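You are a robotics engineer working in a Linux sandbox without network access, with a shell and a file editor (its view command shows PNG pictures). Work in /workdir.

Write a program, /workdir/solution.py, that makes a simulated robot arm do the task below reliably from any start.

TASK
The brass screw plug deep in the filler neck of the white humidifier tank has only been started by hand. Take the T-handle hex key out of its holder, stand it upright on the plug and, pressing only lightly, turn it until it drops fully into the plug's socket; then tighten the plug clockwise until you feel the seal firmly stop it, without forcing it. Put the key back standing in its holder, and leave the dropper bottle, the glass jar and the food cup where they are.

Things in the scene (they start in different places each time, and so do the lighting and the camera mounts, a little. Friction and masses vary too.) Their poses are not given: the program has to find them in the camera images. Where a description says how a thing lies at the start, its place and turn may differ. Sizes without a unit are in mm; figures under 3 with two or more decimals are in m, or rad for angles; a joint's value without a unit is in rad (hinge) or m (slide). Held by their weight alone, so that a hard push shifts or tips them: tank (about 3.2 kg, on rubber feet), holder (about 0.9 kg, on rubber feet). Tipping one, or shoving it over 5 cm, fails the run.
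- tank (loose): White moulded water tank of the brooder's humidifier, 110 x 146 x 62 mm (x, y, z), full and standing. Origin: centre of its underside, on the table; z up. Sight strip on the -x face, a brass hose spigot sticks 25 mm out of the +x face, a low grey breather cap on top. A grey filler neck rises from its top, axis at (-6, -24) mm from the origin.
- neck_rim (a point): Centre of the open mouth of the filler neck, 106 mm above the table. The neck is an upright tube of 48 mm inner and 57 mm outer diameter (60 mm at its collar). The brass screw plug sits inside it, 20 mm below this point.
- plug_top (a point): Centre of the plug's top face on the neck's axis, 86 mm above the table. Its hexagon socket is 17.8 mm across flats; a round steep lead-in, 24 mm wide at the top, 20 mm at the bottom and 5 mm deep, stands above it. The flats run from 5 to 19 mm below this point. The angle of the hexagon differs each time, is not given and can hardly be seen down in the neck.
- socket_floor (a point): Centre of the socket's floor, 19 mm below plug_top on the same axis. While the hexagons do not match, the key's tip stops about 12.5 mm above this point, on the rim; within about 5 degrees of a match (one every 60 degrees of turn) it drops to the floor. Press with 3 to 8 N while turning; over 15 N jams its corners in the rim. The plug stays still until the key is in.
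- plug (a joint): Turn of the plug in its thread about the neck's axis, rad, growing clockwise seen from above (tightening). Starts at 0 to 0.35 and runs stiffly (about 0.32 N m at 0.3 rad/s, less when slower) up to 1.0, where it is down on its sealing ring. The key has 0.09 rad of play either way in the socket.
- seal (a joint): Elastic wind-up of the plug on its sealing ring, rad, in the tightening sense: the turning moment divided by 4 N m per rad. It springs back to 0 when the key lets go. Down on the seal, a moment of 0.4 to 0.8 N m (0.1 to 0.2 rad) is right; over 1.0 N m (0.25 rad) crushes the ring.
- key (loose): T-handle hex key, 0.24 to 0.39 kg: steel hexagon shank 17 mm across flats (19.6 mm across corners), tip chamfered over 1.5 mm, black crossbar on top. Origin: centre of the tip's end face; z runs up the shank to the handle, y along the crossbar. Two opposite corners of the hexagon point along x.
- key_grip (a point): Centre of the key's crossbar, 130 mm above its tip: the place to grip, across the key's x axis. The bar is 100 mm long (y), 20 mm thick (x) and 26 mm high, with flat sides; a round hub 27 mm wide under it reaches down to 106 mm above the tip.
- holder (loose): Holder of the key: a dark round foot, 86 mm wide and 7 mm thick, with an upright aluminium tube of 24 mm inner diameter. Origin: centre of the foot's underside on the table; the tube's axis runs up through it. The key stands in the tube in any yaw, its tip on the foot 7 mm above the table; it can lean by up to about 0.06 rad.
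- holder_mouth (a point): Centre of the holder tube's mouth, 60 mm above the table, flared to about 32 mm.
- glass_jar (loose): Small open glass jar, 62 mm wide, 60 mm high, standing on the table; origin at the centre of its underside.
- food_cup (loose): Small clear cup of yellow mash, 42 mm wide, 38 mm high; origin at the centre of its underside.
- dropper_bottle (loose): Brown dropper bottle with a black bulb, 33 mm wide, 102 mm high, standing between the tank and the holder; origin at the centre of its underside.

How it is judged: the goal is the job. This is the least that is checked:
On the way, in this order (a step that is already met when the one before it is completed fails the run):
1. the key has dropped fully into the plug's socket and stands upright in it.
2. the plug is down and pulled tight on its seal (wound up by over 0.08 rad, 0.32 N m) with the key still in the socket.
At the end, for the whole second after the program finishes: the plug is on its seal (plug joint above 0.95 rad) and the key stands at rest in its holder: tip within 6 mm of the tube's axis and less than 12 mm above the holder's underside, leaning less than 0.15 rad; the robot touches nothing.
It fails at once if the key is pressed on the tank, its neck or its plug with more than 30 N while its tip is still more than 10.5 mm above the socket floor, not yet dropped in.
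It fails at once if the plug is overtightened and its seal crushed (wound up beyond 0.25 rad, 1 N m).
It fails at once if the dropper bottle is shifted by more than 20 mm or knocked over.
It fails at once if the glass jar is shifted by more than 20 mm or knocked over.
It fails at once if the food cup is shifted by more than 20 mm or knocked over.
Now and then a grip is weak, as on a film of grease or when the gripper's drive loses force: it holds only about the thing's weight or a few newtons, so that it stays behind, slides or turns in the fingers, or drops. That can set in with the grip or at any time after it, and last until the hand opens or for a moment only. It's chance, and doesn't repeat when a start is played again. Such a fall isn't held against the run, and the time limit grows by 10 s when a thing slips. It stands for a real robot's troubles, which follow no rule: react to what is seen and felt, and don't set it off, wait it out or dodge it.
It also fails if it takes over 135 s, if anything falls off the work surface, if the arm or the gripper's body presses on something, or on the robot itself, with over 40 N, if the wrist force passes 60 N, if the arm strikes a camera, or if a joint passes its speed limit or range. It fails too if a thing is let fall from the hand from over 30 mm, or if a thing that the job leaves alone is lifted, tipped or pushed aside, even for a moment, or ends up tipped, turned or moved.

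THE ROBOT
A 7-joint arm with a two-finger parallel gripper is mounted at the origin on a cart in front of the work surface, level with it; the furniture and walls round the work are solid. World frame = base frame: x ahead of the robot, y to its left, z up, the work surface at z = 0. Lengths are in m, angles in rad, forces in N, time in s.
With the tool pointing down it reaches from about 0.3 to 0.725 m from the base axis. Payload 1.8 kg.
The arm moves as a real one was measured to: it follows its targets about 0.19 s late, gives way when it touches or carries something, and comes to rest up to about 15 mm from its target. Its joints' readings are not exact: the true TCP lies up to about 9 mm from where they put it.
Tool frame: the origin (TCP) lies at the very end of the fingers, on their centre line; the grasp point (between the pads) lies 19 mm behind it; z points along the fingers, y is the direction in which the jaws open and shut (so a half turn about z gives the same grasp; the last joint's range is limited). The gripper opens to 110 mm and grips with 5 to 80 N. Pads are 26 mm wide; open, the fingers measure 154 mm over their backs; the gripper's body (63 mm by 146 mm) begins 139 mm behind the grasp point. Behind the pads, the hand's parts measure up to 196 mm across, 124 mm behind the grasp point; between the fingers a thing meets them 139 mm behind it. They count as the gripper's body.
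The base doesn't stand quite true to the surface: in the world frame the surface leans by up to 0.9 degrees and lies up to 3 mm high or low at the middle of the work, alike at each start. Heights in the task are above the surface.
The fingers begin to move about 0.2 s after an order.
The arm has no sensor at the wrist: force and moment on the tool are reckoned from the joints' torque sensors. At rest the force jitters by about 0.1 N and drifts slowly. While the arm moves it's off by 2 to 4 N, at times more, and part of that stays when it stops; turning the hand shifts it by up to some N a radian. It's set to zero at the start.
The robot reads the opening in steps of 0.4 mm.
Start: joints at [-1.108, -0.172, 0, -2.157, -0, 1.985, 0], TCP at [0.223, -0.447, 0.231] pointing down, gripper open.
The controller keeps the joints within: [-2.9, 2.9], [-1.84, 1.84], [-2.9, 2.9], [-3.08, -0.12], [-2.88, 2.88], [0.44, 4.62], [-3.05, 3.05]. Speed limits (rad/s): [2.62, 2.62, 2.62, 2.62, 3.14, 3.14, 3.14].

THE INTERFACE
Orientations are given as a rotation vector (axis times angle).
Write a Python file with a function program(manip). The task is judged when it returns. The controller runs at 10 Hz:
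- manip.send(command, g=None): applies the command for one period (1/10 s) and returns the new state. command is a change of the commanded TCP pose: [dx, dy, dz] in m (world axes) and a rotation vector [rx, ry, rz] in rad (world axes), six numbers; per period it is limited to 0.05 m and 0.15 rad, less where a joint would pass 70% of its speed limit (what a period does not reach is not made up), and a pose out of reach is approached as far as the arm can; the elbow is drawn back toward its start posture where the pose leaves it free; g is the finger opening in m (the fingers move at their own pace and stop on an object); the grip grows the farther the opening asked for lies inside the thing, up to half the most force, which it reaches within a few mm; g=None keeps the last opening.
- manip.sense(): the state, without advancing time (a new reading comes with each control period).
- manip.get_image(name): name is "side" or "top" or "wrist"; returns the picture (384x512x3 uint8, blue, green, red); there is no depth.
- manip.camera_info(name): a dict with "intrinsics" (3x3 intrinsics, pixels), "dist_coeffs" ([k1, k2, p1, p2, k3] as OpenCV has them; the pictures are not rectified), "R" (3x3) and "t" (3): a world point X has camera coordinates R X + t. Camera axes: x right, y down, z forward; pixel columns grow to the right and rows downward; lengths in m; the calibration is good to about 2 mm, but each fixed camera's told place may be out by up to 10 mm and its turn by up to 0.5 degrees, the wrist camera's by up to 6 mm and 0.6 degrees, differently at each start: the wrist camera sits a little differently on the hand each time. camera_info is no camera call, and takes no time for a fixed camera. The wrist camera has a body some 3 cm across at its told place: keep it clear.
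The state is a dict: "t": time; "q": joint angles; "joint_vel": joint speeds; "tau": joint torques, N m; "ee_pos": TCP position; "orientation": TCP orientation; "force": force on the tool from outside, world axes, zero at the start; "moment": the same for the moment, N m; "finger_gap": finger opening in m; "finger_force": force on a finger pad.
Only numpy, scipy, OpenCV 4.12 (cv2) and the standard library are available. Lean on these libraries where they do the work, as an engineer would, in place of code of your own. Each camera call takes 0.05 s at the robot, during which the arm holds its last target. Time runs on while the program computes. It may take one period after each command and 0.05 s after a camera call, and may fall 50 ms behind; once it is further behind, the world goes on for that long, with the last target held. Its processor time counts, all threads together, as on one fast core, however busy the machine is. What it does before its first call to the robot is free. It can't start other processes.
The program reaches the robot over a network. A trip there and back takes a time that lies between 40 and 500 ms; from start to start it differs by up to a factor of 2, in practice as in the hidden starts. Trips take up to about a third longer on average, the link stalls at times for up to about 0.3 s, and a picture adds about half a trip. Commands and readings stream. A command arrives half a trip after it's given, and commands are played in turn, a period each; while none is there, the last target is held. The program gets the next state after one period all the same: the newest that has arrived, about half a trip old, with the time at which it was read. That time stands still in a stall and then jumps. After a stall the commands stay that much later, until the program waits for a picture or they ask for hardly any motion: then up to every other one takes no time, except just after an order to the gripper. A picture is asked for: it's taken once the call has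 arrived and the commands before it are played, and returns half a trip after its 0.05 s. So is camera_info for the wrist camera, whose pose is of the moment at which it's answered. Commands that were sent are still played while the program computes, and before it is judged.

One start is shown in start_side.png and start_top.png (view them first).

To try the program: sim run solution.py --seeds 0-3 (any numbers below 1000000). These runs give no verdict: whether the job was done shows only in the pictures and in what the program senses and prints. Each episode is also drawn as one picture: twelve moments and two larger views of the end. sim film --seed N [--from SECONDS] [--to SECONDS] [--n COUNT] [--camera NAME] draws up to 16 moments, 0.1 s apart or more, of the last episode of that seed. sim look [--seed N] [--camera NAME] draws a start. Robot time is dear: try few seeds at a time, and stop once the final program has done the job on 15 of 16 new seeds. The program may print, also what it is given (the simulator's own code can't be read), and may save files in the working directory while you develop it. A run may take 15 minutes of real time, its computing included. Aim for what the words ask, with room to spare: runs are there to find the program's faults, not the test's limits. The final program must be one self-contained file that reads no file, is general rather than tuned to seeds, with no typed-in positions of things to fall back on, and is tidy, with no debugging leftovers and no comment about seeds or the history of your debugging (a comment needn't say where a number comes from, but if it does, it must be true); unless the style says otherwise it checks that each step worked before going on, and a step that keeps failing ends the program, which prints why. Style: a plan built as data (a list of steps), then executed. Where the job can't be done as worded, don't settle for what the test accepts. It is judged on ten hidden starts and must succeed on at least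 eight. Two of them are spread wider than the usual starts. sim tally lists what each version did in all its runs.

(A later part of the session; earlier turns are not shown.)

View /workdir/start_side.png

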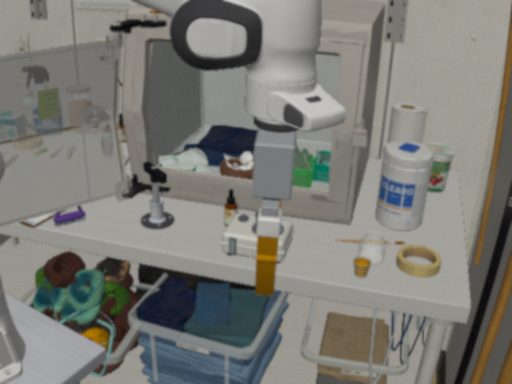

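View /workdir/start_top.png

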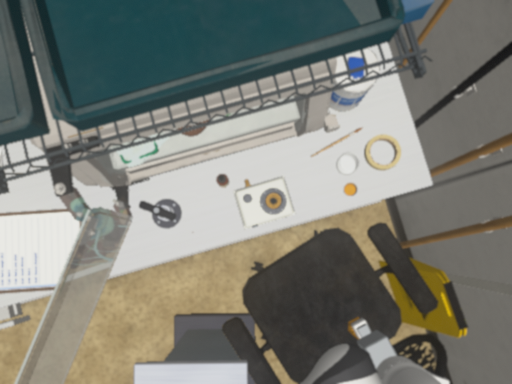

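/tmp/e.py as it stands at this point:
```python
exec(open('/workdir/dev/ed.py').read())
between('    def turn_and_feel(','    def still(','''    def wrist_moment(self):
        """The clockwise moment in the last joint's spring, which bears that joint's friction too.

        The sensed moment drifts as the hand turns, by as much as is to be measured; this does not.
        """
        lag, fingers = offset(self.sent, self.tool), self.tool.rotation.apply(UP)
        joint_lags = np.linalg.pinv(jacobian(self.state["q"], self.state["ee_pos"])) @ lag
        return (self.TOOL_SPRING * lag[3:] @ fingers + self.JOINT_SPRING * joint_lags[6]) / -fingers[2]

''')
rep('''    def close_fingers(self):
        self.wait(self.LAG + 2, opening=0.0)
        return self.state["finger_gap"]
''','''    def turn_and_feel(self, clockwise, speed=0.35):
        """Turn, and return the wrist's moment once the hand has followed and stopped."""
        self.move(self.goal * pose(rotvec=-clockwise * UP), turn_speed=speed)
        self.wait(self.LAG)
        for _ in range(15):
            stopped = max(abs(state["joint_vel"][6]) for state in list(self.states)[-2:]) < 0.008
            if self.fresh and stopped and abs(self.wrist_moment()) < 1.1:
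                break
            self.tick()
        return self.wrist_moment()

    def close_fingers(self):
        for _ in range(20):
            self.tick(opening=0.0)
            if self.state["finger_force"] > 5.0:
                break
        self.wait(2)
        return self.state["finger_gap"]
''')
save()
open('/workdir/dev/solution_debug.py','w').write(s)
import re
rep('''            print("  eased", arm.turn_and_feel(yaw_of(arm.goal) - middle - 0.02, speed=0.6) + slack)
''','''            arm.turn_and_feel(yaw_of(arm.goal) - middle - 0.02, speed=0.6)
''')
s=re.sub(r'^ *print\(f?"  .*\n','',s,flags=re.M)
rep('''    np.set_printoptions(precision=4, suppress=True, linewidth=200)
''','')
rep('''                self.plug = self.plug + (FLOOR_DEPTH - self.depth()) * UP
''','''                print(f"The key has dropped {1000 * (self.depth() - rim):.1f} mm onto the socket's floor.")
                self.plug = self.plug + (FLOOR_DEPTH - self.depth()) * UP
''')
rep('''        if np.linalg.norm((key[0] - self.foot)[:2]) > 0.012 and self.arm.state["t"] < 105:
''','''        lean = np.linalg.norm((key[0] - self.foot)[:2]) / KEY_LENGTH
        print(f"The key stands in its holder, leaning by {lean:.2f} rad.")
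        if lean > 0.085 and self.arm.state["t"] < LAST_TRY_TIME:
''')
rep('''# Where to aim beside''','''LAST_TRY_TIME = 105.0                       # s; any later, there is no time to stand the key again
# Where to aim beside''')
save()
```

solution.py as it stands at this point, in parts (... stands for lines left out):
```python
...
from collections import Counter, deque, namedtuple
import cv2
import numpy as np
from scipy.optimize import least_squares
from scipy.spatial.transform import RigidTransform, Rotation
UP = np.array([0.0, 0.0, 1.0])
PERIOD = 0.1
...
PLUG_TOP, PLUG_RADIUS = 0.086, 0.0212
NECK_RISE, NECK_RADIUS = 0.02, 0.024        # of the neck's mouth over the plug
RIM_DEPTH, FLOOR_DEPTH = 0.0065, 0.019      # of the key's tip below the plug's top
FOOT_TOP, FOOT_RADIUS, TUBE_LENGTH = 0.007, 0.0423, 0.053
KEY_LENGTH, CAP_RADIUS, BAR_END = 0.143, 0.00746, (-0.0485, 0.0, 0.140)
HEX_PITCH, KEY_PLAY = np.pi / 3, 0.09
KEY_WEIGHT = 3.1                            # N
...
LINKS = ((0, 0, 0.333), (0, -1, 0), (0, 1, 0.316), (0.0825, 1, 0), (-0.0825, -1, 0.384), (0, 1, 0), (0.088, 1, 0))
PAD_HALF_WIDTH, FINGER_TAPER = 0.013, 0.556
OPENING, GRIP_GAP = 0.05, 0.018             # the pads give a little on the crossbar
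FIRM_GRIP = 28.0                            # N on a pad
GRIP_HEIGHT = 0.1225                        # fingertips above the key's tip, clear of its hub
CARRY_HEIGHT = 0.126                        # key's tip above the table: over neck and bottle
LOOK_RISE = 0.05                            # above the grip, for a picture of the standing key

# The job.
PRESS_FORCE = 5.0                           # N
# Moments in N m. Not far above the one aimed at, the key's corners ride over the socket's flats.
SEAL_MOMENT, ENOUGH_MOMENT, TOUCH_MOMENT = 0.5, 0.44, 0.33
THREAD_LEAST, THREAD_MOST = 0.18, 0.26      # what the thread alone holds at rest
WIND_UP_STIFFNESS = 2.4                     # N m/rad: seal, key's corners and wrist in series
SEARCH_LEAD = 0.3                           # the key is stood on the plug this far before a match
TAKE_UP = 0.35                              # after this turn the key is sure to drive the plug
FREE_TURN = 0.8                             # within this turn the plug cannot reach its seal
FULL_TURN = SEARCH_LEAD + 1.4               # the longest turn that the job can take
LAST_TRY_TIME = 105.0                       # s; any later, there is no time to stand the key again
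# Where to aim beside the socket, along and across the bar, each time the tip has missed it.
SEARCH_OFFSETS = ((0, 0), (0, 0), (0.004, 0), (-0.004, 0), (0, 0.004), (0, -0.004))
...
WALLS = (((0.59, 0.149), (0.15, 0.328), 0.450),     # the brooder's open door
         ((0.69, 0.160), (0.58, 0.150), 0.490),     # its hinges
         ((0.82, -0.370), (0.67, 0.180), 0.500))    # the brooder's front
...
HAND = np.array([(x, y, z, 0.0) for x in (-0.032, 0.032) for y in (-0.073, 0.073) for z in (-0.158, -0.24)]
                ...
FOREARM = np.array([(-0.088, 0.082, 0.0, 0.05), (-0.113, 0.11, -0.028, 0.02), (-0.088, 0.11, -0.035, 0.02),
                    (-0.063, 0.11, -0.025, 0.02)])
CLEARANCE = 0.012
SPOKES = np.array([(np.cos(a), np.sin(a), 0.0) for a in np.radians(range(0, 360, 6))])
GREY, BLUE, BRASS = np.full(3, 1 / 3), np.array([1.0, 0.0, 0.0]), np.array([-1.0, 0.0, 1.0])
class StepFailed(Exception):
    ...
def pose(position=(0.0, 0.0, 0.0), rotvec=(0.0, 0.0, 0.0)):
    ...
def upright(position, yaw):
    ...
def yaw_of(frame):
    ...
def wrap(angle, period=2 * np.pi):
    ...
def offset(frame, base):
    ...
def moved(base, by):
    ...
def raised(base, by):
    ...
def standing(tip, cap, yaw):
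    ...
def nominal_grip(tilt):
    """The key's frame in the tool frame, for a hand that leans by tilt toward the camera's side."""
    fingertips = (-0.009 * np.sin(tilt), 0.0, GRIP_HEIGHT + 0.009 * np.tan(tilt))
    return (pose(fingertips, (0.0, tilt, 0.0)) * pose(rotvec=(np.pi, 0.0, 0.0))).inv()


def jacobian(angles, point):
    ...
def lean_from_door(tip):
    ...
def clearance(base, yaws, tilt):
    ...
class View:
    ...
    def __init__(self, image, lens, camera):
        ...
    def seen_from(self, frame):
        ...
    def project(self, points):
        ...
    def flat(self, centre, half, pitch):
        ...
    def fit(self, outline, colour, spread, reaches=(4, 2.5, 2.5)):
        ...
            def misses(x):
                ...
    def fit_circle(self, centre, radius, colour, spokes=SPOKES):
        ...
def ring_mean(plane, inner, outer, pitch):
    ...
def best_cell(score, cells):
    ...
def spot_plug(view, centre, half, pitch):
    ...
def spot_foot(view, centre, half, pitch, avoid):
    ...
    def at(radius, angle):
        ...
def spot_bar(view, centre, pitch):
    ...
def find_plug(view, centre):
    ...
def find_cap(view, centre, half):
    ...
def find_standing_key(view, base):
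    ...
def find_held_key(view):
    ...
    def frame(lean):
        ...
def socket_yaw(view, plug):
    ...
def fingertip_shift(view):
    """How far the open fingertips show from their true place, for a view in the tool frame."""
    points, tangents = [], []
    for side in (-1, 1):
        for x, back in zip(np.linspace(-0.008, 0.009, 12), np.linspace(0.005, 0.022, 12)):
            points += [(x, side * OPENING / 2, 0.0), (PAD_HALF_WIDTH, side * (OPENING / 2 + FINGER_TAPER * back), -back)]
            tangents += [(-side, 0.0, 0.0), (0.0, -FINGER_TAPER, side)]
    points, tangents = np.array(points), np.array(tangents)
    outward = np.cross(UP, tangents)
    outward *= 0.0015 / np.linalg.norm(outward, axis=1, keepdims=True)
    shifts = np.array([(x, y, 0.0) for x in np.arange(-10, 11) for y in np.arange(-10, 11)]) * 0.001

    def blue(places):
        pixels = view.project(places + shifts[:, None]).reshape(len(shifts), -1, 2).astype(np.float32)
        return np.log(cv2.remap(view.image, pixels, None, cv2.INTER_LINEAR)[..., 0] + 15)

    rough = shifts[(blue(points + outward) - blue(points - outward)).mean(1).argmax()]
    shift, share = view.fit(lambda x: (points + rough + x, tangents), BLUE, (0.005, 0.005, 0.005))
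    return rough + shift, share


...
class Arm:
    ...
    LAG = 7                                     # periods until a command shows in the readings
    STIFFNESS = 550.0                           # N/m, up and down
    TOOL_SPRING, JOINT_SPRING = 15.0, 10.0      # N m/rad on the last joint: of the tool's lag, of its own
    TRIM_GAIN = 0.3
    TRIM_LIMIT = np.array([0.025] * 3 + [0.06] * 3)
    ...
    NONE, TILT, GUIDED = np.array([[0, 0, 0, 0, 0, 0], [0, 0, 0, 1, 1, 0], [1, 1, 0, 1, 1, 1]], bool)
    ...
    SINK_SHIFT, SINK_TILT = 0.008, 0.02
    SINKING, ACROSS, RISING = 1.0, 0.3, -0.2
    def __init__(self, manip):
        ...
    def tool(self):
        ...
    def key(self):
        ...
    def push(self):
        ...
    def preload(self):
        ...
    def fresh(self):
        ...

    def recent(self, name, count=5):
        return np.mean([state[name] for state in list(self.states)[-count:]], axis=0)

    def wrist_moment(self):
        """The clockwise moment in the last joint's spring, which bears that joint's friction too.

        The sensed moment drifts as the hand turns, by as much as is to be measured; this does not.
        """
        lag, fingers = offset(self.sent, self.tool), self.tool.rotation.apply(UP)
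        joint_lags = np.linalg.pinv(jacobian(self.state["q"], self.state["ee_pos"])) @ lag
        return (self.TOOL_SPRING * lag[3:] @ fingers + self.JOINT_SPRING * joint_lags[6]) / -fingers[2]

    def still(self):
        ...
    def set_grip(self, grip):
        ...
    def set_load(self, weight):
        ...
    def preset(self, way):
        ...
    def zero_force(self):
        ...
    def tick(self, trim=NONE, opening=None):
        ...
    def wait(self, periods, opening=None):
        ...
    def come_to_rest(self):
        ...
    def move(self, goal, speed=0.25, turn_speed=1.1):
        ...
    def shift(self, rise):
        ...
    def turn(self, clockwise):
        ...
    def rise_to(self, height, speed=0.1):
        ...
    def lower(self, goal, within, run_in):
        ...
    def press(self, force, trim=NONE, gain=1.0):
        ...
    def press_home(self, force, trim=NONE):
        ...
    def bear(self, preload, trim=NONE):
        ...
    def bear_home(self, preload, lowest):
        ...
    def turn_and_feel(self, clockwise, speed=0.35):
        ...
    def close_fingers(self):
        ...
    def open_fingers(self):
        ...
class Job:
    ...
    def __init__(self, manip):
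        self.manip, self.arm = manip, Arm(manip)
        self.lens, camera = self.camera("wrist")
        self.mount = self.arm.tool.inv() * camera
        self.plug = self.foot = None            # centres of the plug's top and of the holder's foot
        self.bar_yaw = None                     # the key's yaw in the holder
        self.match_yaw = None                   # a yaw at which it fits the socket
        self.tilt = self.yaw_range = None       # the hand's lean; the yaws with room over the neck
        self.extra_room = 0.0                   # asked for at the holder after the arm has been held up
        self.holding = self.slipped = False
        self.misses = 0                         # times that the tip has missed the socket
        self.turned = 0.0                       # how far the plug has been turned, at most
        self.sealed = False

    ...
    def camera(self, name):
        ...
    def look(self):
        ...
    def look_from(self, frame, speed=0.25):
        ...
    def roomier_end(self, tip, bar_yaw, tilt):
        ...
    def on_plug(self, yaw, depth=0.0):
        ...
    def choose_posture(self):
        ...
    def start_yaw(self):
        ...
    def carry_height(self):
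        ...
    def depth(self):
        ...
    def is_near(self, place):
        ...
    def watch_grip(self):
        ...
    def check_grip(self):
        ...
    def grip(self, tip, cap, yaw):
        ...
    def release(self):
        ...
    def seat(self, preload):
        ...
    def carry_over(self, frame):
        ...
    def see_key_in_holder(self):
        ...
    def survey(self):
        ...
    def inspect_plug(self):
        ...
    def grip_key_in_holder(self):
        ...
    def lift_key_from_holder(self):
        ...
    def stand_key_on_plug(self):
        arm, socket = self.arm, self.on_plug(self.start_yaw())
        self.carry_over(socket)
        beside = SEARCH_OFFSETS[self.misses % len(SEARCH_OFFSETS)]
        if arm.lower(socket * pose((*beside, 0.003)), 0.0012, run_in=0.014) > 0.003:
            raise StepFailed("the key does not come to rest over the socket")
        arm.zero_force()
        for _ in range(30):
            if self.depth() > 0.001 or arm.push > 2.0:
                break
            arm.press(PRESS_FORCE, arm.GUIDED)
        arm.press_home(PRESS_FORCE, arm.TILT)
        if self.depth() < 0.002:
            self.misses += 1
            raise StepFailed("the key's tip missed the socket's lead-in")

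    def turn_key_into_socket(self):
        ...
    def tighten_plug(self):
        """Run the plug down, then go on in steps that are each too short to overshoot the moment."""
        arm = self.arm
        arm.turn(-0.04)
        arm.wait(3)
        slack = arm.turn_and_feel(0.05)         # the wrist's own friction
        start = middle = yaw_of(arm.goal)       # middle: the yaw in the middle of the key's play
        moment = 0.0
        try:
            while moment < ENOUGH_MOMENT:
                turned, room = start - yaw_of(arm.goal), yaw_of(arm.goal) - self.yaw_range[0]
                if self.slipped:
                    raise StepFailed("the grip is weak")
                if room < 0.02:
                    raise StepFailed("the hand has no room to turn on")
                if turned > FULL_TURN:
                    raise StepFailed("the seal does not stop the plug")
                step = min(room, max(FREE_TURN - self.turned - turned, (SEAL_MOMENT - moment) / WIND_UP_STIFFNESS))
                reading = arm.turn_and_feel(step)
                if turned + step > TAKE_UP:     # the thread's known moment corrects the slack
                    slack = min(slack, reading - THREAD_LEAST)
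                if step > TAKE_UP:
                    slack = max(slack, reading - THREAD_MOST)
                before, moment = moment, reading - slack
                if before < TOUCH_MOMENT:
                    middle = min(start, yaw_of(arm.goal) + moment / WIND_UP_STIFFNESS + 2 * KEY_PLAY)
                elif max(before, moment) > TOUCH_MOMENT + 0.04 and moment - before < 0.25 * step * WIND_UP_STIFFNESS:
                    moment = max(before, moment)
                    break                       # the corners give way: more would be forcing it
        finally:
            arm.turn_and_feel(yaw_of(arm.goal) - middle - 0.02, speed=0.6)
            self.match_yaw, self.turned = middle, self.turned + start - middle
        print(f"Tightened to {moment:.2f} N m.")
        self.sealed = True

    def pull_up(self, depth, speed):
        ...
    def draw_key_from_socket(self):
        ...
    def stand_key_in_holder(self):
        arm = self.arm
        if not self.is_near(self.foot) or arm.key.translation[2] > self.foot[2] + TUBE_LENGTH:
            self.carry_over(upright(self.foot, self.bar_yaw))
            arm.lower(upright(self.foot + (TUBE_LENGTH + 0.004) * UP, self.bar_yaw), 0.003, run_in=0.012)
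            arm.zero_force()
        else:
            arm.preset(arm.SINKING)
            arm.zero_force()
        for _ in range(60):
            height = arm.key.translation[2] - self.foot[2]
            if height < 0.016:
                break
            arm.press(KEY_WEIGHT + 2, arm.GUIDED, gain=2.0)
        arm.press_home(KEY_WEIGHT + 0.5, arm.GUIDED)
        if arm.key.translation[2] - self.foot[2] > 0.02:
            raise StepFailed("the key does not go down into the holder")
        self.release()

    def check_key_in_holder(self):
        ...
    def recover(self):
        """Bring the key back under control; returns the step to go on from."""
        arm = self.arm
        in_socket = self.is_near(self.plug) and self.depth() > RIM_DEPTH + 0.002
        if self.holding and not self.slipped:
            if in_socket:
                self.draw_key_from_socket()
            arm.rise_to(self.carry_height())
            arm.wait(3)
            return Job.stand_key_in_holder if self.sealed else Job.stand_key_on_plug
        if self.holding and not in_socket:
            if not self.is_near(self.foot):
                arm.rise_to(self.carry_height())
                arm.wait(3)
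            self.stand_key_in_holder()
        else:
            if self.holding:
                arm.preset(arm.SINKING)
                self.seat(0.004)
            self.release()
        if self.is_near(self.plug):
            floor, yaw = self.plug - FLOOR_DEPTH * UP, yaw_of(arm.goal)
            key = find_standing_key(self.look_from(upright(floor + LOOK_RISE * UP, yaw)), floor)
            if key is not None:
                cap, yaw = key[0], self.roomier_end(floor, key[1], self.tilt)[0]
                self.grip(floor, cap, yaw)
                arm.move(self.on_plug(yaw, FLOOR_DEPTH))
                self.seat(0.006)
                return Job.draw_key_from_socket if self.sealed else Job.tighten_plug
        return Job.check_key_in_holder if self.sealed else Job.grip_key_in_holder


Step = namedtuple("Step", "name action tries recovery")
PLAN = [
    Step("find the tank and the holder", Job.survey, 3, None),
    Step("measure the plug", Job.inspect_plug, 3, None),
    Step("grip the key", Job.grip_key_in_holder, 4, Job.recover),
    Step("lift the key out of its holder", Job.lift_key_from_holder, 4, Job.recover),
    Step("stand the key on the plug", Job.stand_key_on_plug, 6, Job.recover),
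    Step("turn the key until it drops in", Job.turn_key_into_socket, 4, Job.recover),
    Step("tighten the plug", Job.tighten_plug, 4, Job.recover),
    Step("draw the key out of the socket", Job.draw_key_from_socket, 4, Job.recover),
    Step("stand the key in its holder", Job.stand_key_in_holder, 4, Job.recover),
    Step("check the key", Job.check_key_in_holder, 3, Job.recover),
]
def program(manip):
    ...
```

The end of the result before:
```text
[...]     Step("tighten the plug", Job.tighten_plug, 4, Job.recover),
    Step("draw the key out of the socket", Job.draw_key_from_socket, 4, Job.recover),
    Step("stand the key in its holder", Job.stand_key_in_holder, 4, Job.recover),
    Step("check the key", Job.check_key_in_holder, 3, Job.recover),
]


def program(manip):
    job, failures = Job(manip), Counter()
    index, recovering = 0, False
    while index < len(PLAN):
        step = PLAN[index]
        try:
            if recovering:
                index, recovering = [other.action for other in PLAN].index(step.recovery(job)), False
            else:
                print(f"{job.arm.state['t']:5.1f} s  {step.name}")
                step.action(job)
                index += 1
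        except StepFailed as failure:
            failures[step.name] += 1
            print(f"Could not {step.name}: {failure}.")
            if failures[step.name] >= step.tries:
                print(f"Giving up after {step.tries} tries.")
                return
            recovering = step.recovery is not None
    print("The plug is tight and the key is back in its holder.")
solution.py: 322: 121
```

```bash
cd /workdir && cat > /tmp/e.py <<'E'
exec(open('/workdir/dev/ed.py').read())
rep("by as much as is to be measured; this does not.","by as much as is to be measured; this, far less.")
rep("# N m/rad: seal, key's corners and wrist in series","# N m/rad at most: seal, key's corners and wrist in series")
rep('''                if before < TOUCH_MOMENT:
                    middle = min(start, yaw_of(arm.goal) + moment / WIND_UP_STIFFNESS + 2 * KEY_PLAY)
                elif max(before, moment) > TOUCH_MOMENT + 0.04 and moment - before < 0.25 * step * WIND_UP_STIFFNESS:
''','''                levelled = moment - before < 0.25 * step * WIND_UP_STIFFNESS
                if before < TOUCH_MOMENT:
                    middle = min(start, yaw_of(arm.goal) + moment / WIND_UP_STIFFNESS + 2 * KEY_PLAY)
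                elif levelled and max(before, moment) > TOUCH_MOMENT + 0.04 and not self.slipped:
''')
rep('''            height = arm.key.translation[2] - self.foot[2]
            if height < 0.016:
''','''            if arm.key.translation[2] - self.foot[2] < 0.016:
''')
rep('''            arm.zero_force()
        else:
            arm.preset(arm.SINKING)
            arm.zero_force()
''','''        else:
            arm.preset(arm.SINKING)
        arm.zero_force()
''')
rep("# the hand's lean; the yaws","# the hand's tilt; the yaws")
rep("for a hand that leans by tilt toward the camera's side","for a hand tilted toward the camera's side")
rep('''        for x, back in zip(np.linspace(-0.008, 0.009, 12), np.linspace(0.005, 0.022, 12)):
            points += [(x, side * OPENING / 2, 0.0), (PAD_HALF_WIDTH, side * (OPENING / 2 + FINGER_TAPER * back), -back)]
''','''        pad = side * OPENING / 2
        for x, back in zip(np.linspace(-0.008, 0.009, 12), np.linspace(0.005, 0.022, 12)):
            points += [(x, pad, 0.0), (PAD_HALF_WIDTH, pad + side * FINGER_TAPER * back, -back)]
''')
save()
E
python3 /tmp/e.py; awk 'length>120{print FILENAME": "FNR": "length}' solution.py; grep -n "print(" solution.py; python3 - <<'E'
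import re
s=open('/workdir/solution.py').read()
for n in set(re.findall(r'\b[A-Z][A-Z_]{2,}\b',s))|set(re.findall(r'def (\w+)',s)):
    if len(re.findall(r'\b'+n+r'\b',s))<2: print('once:',n)
E
sim run solution.py --seeds 100-103
```

```text
642:            print("The key has slipped in the fingers.")
778:                print(f"The key has dropped {1000 * (self.depth() - rim):.1f} mm onto the socket's floor.")
816:        print(f"Tightened to {moment:.2f} N m.")
870:        print(f"The key stands in its holder, leaning by {lean:.2f} rad.")
935:                print(f"{job.arm.state['t']:5.1f} s  {step.name}")
940:            print(f"Could not {step.name}: {failure}.")
942:                print(f"Giving up after {step.tries} tries.")
945:    print("The plug is tight and the key is back in its holder.")
once: INTER_CUBIC
once: program
once: TM_CCORR
seed 100: ran (70.57 s, 0.38 s of it while the program computed)
  peaks (forces smoothed over 0.04 s; joint_speed as a share of its limit): {'wrist_N': 4.18, 'joint_speed': 0.22}
  printed:
      0.0 s  find the tank and the holder
      1.0 s  measure the plug
      5.7 s  grip the key
     14.0 s  lift the key out of its holder
     17.1 s  stand the key on the plug
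     25.4 s  turn the key until it drops in
    The key has dropped 12.0 mm onto the socket's floor.
     34.8 s  tighten the plug
    Tightened to 0.47 N m.
     49.3 s  draw the key out of the socket
     53.6 s  stand the key in its holder
     67.0 s  check the key
    The key stands in its holder, leaning by 0.01 rad.
    The plug is tight and the key is back in its holder.
seed 101: ran (75.18 s, 0.45 s of it while the program computed)
  peaks (forces smoothed over 0.04 s; joint_speed as a share of its limit): {'wrist_N': 5.47, 'joint_speed': 0.42}
  printed:
      0.0 s  find the tank and the holder
      1.0 s  measure the plug
      5.6 s  grip the key
    Could not grip the key: the fingers closed to 20 mm, not on the crossbar.
     15.4 s  grip the key
     21.7 s  lift the key out of its holder
     24.7 s  stand the key on the plug
     32.5 s  turn the key until it drops in
    The key has dropped 11.7 mm onto the socket's floor.
     36.6 s  tighten the plug
    Tightened to 0.43 N m.
     55.9 s  draw the key out of the socket
     59.9 s  stand the key in its holder
     71.7 s  check the key
    The key stands in its holder, leaning by 0.01 rad.
    The plug is tight and the key is back in its holder.
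seed 102: ran (63.33 s, 0.38 s of it while the program computed)
  peaks (forces smoothed over 0.04 s; joint_speed as a share of its limit): {'wrist_N': 4.66, 'joint_speed': 0.28}
  printed:
      0.0 s  find the tank and the holder
      1.0 s  measure the plug
      5.3 s  grip the key
     13.0 s  lift the key out of its holder
     16.1 s  stand the key on the plug
     23.1 s  turn the key until it drops in
    The key has dropped 11.9 mm onto the socket's floor.
     27.4 s  tighten the plug
    Tightened to 0.47 N m.
     43.5 s  draw the key out of the socket
     47.7 s  stand the key in its holder
     59.8 s  check the key
    The key stands in its holder, leaning by 0.05 rad.
    The plug is tight and the key is back in its holder.
seed 103: ran (61.24 s, 0.4 s of it while the program computed)
  peaks (forces smoothed over 0.04 s; joint_speed as a share of its limit): {'wrist_N': 3.65, 'joint_speed': 0.39}
  printed:
      0.0 s  find the tank and the holder
      0.9 s  measure the plug
      5.7 s  grip the key
     13.2 s  lift the key out of its holder
     16.2 s  stand the key on the plug
     24.0 s  turn the key until it drops in
    The key has dropped 12.5 mm onto the socket's floor.
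     29.2 s  tighten the plug
    Tightened to 0.42 N m.
     41.4 s  draw the key out of the socket
     45.5 s  stand the key in its holder
     57.7 s  check the key
    The key stands in its holder, leaning by 0.03 rad.
    The plug is tight and the key is back in its holder.
seed 100 drawn, picture: /workdir/pics/film_28_100.png
seed 101 drawn, picture: /workdir/pics/film_28_101.png
seed 102 drawn, picture: /workdir/pics/film_28_102.png
seed 103 drawn, picture: /workdir/pics/film_28_103.png
4 run
```

View /workdir/pics/film_28_101.png

```bash
cd /workdir && sim film --seed 101 --from 10.5 --to 14 --n 6 --camera wrist; sim film --seed 100 --from 25 --to 35 --n 6 --camera top
```

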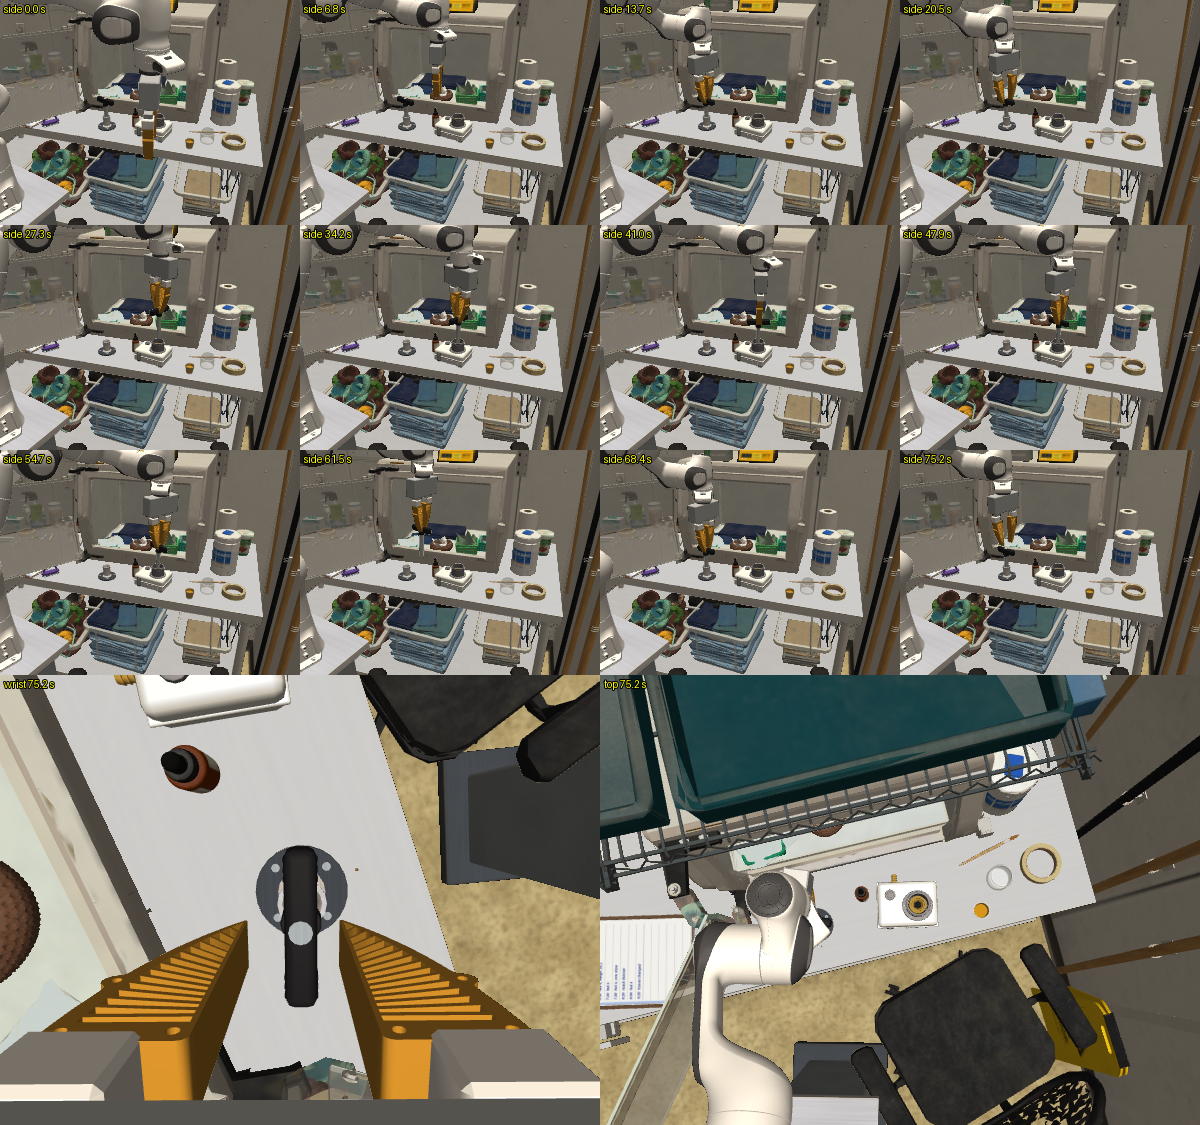

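```text
picture: /workdir/pics/part_6_101.png
picture: /workdir/pics/part_7_100.png
```

View /workdir/pics/part_6_101.png

View /workdir/pics/part_7_100.png

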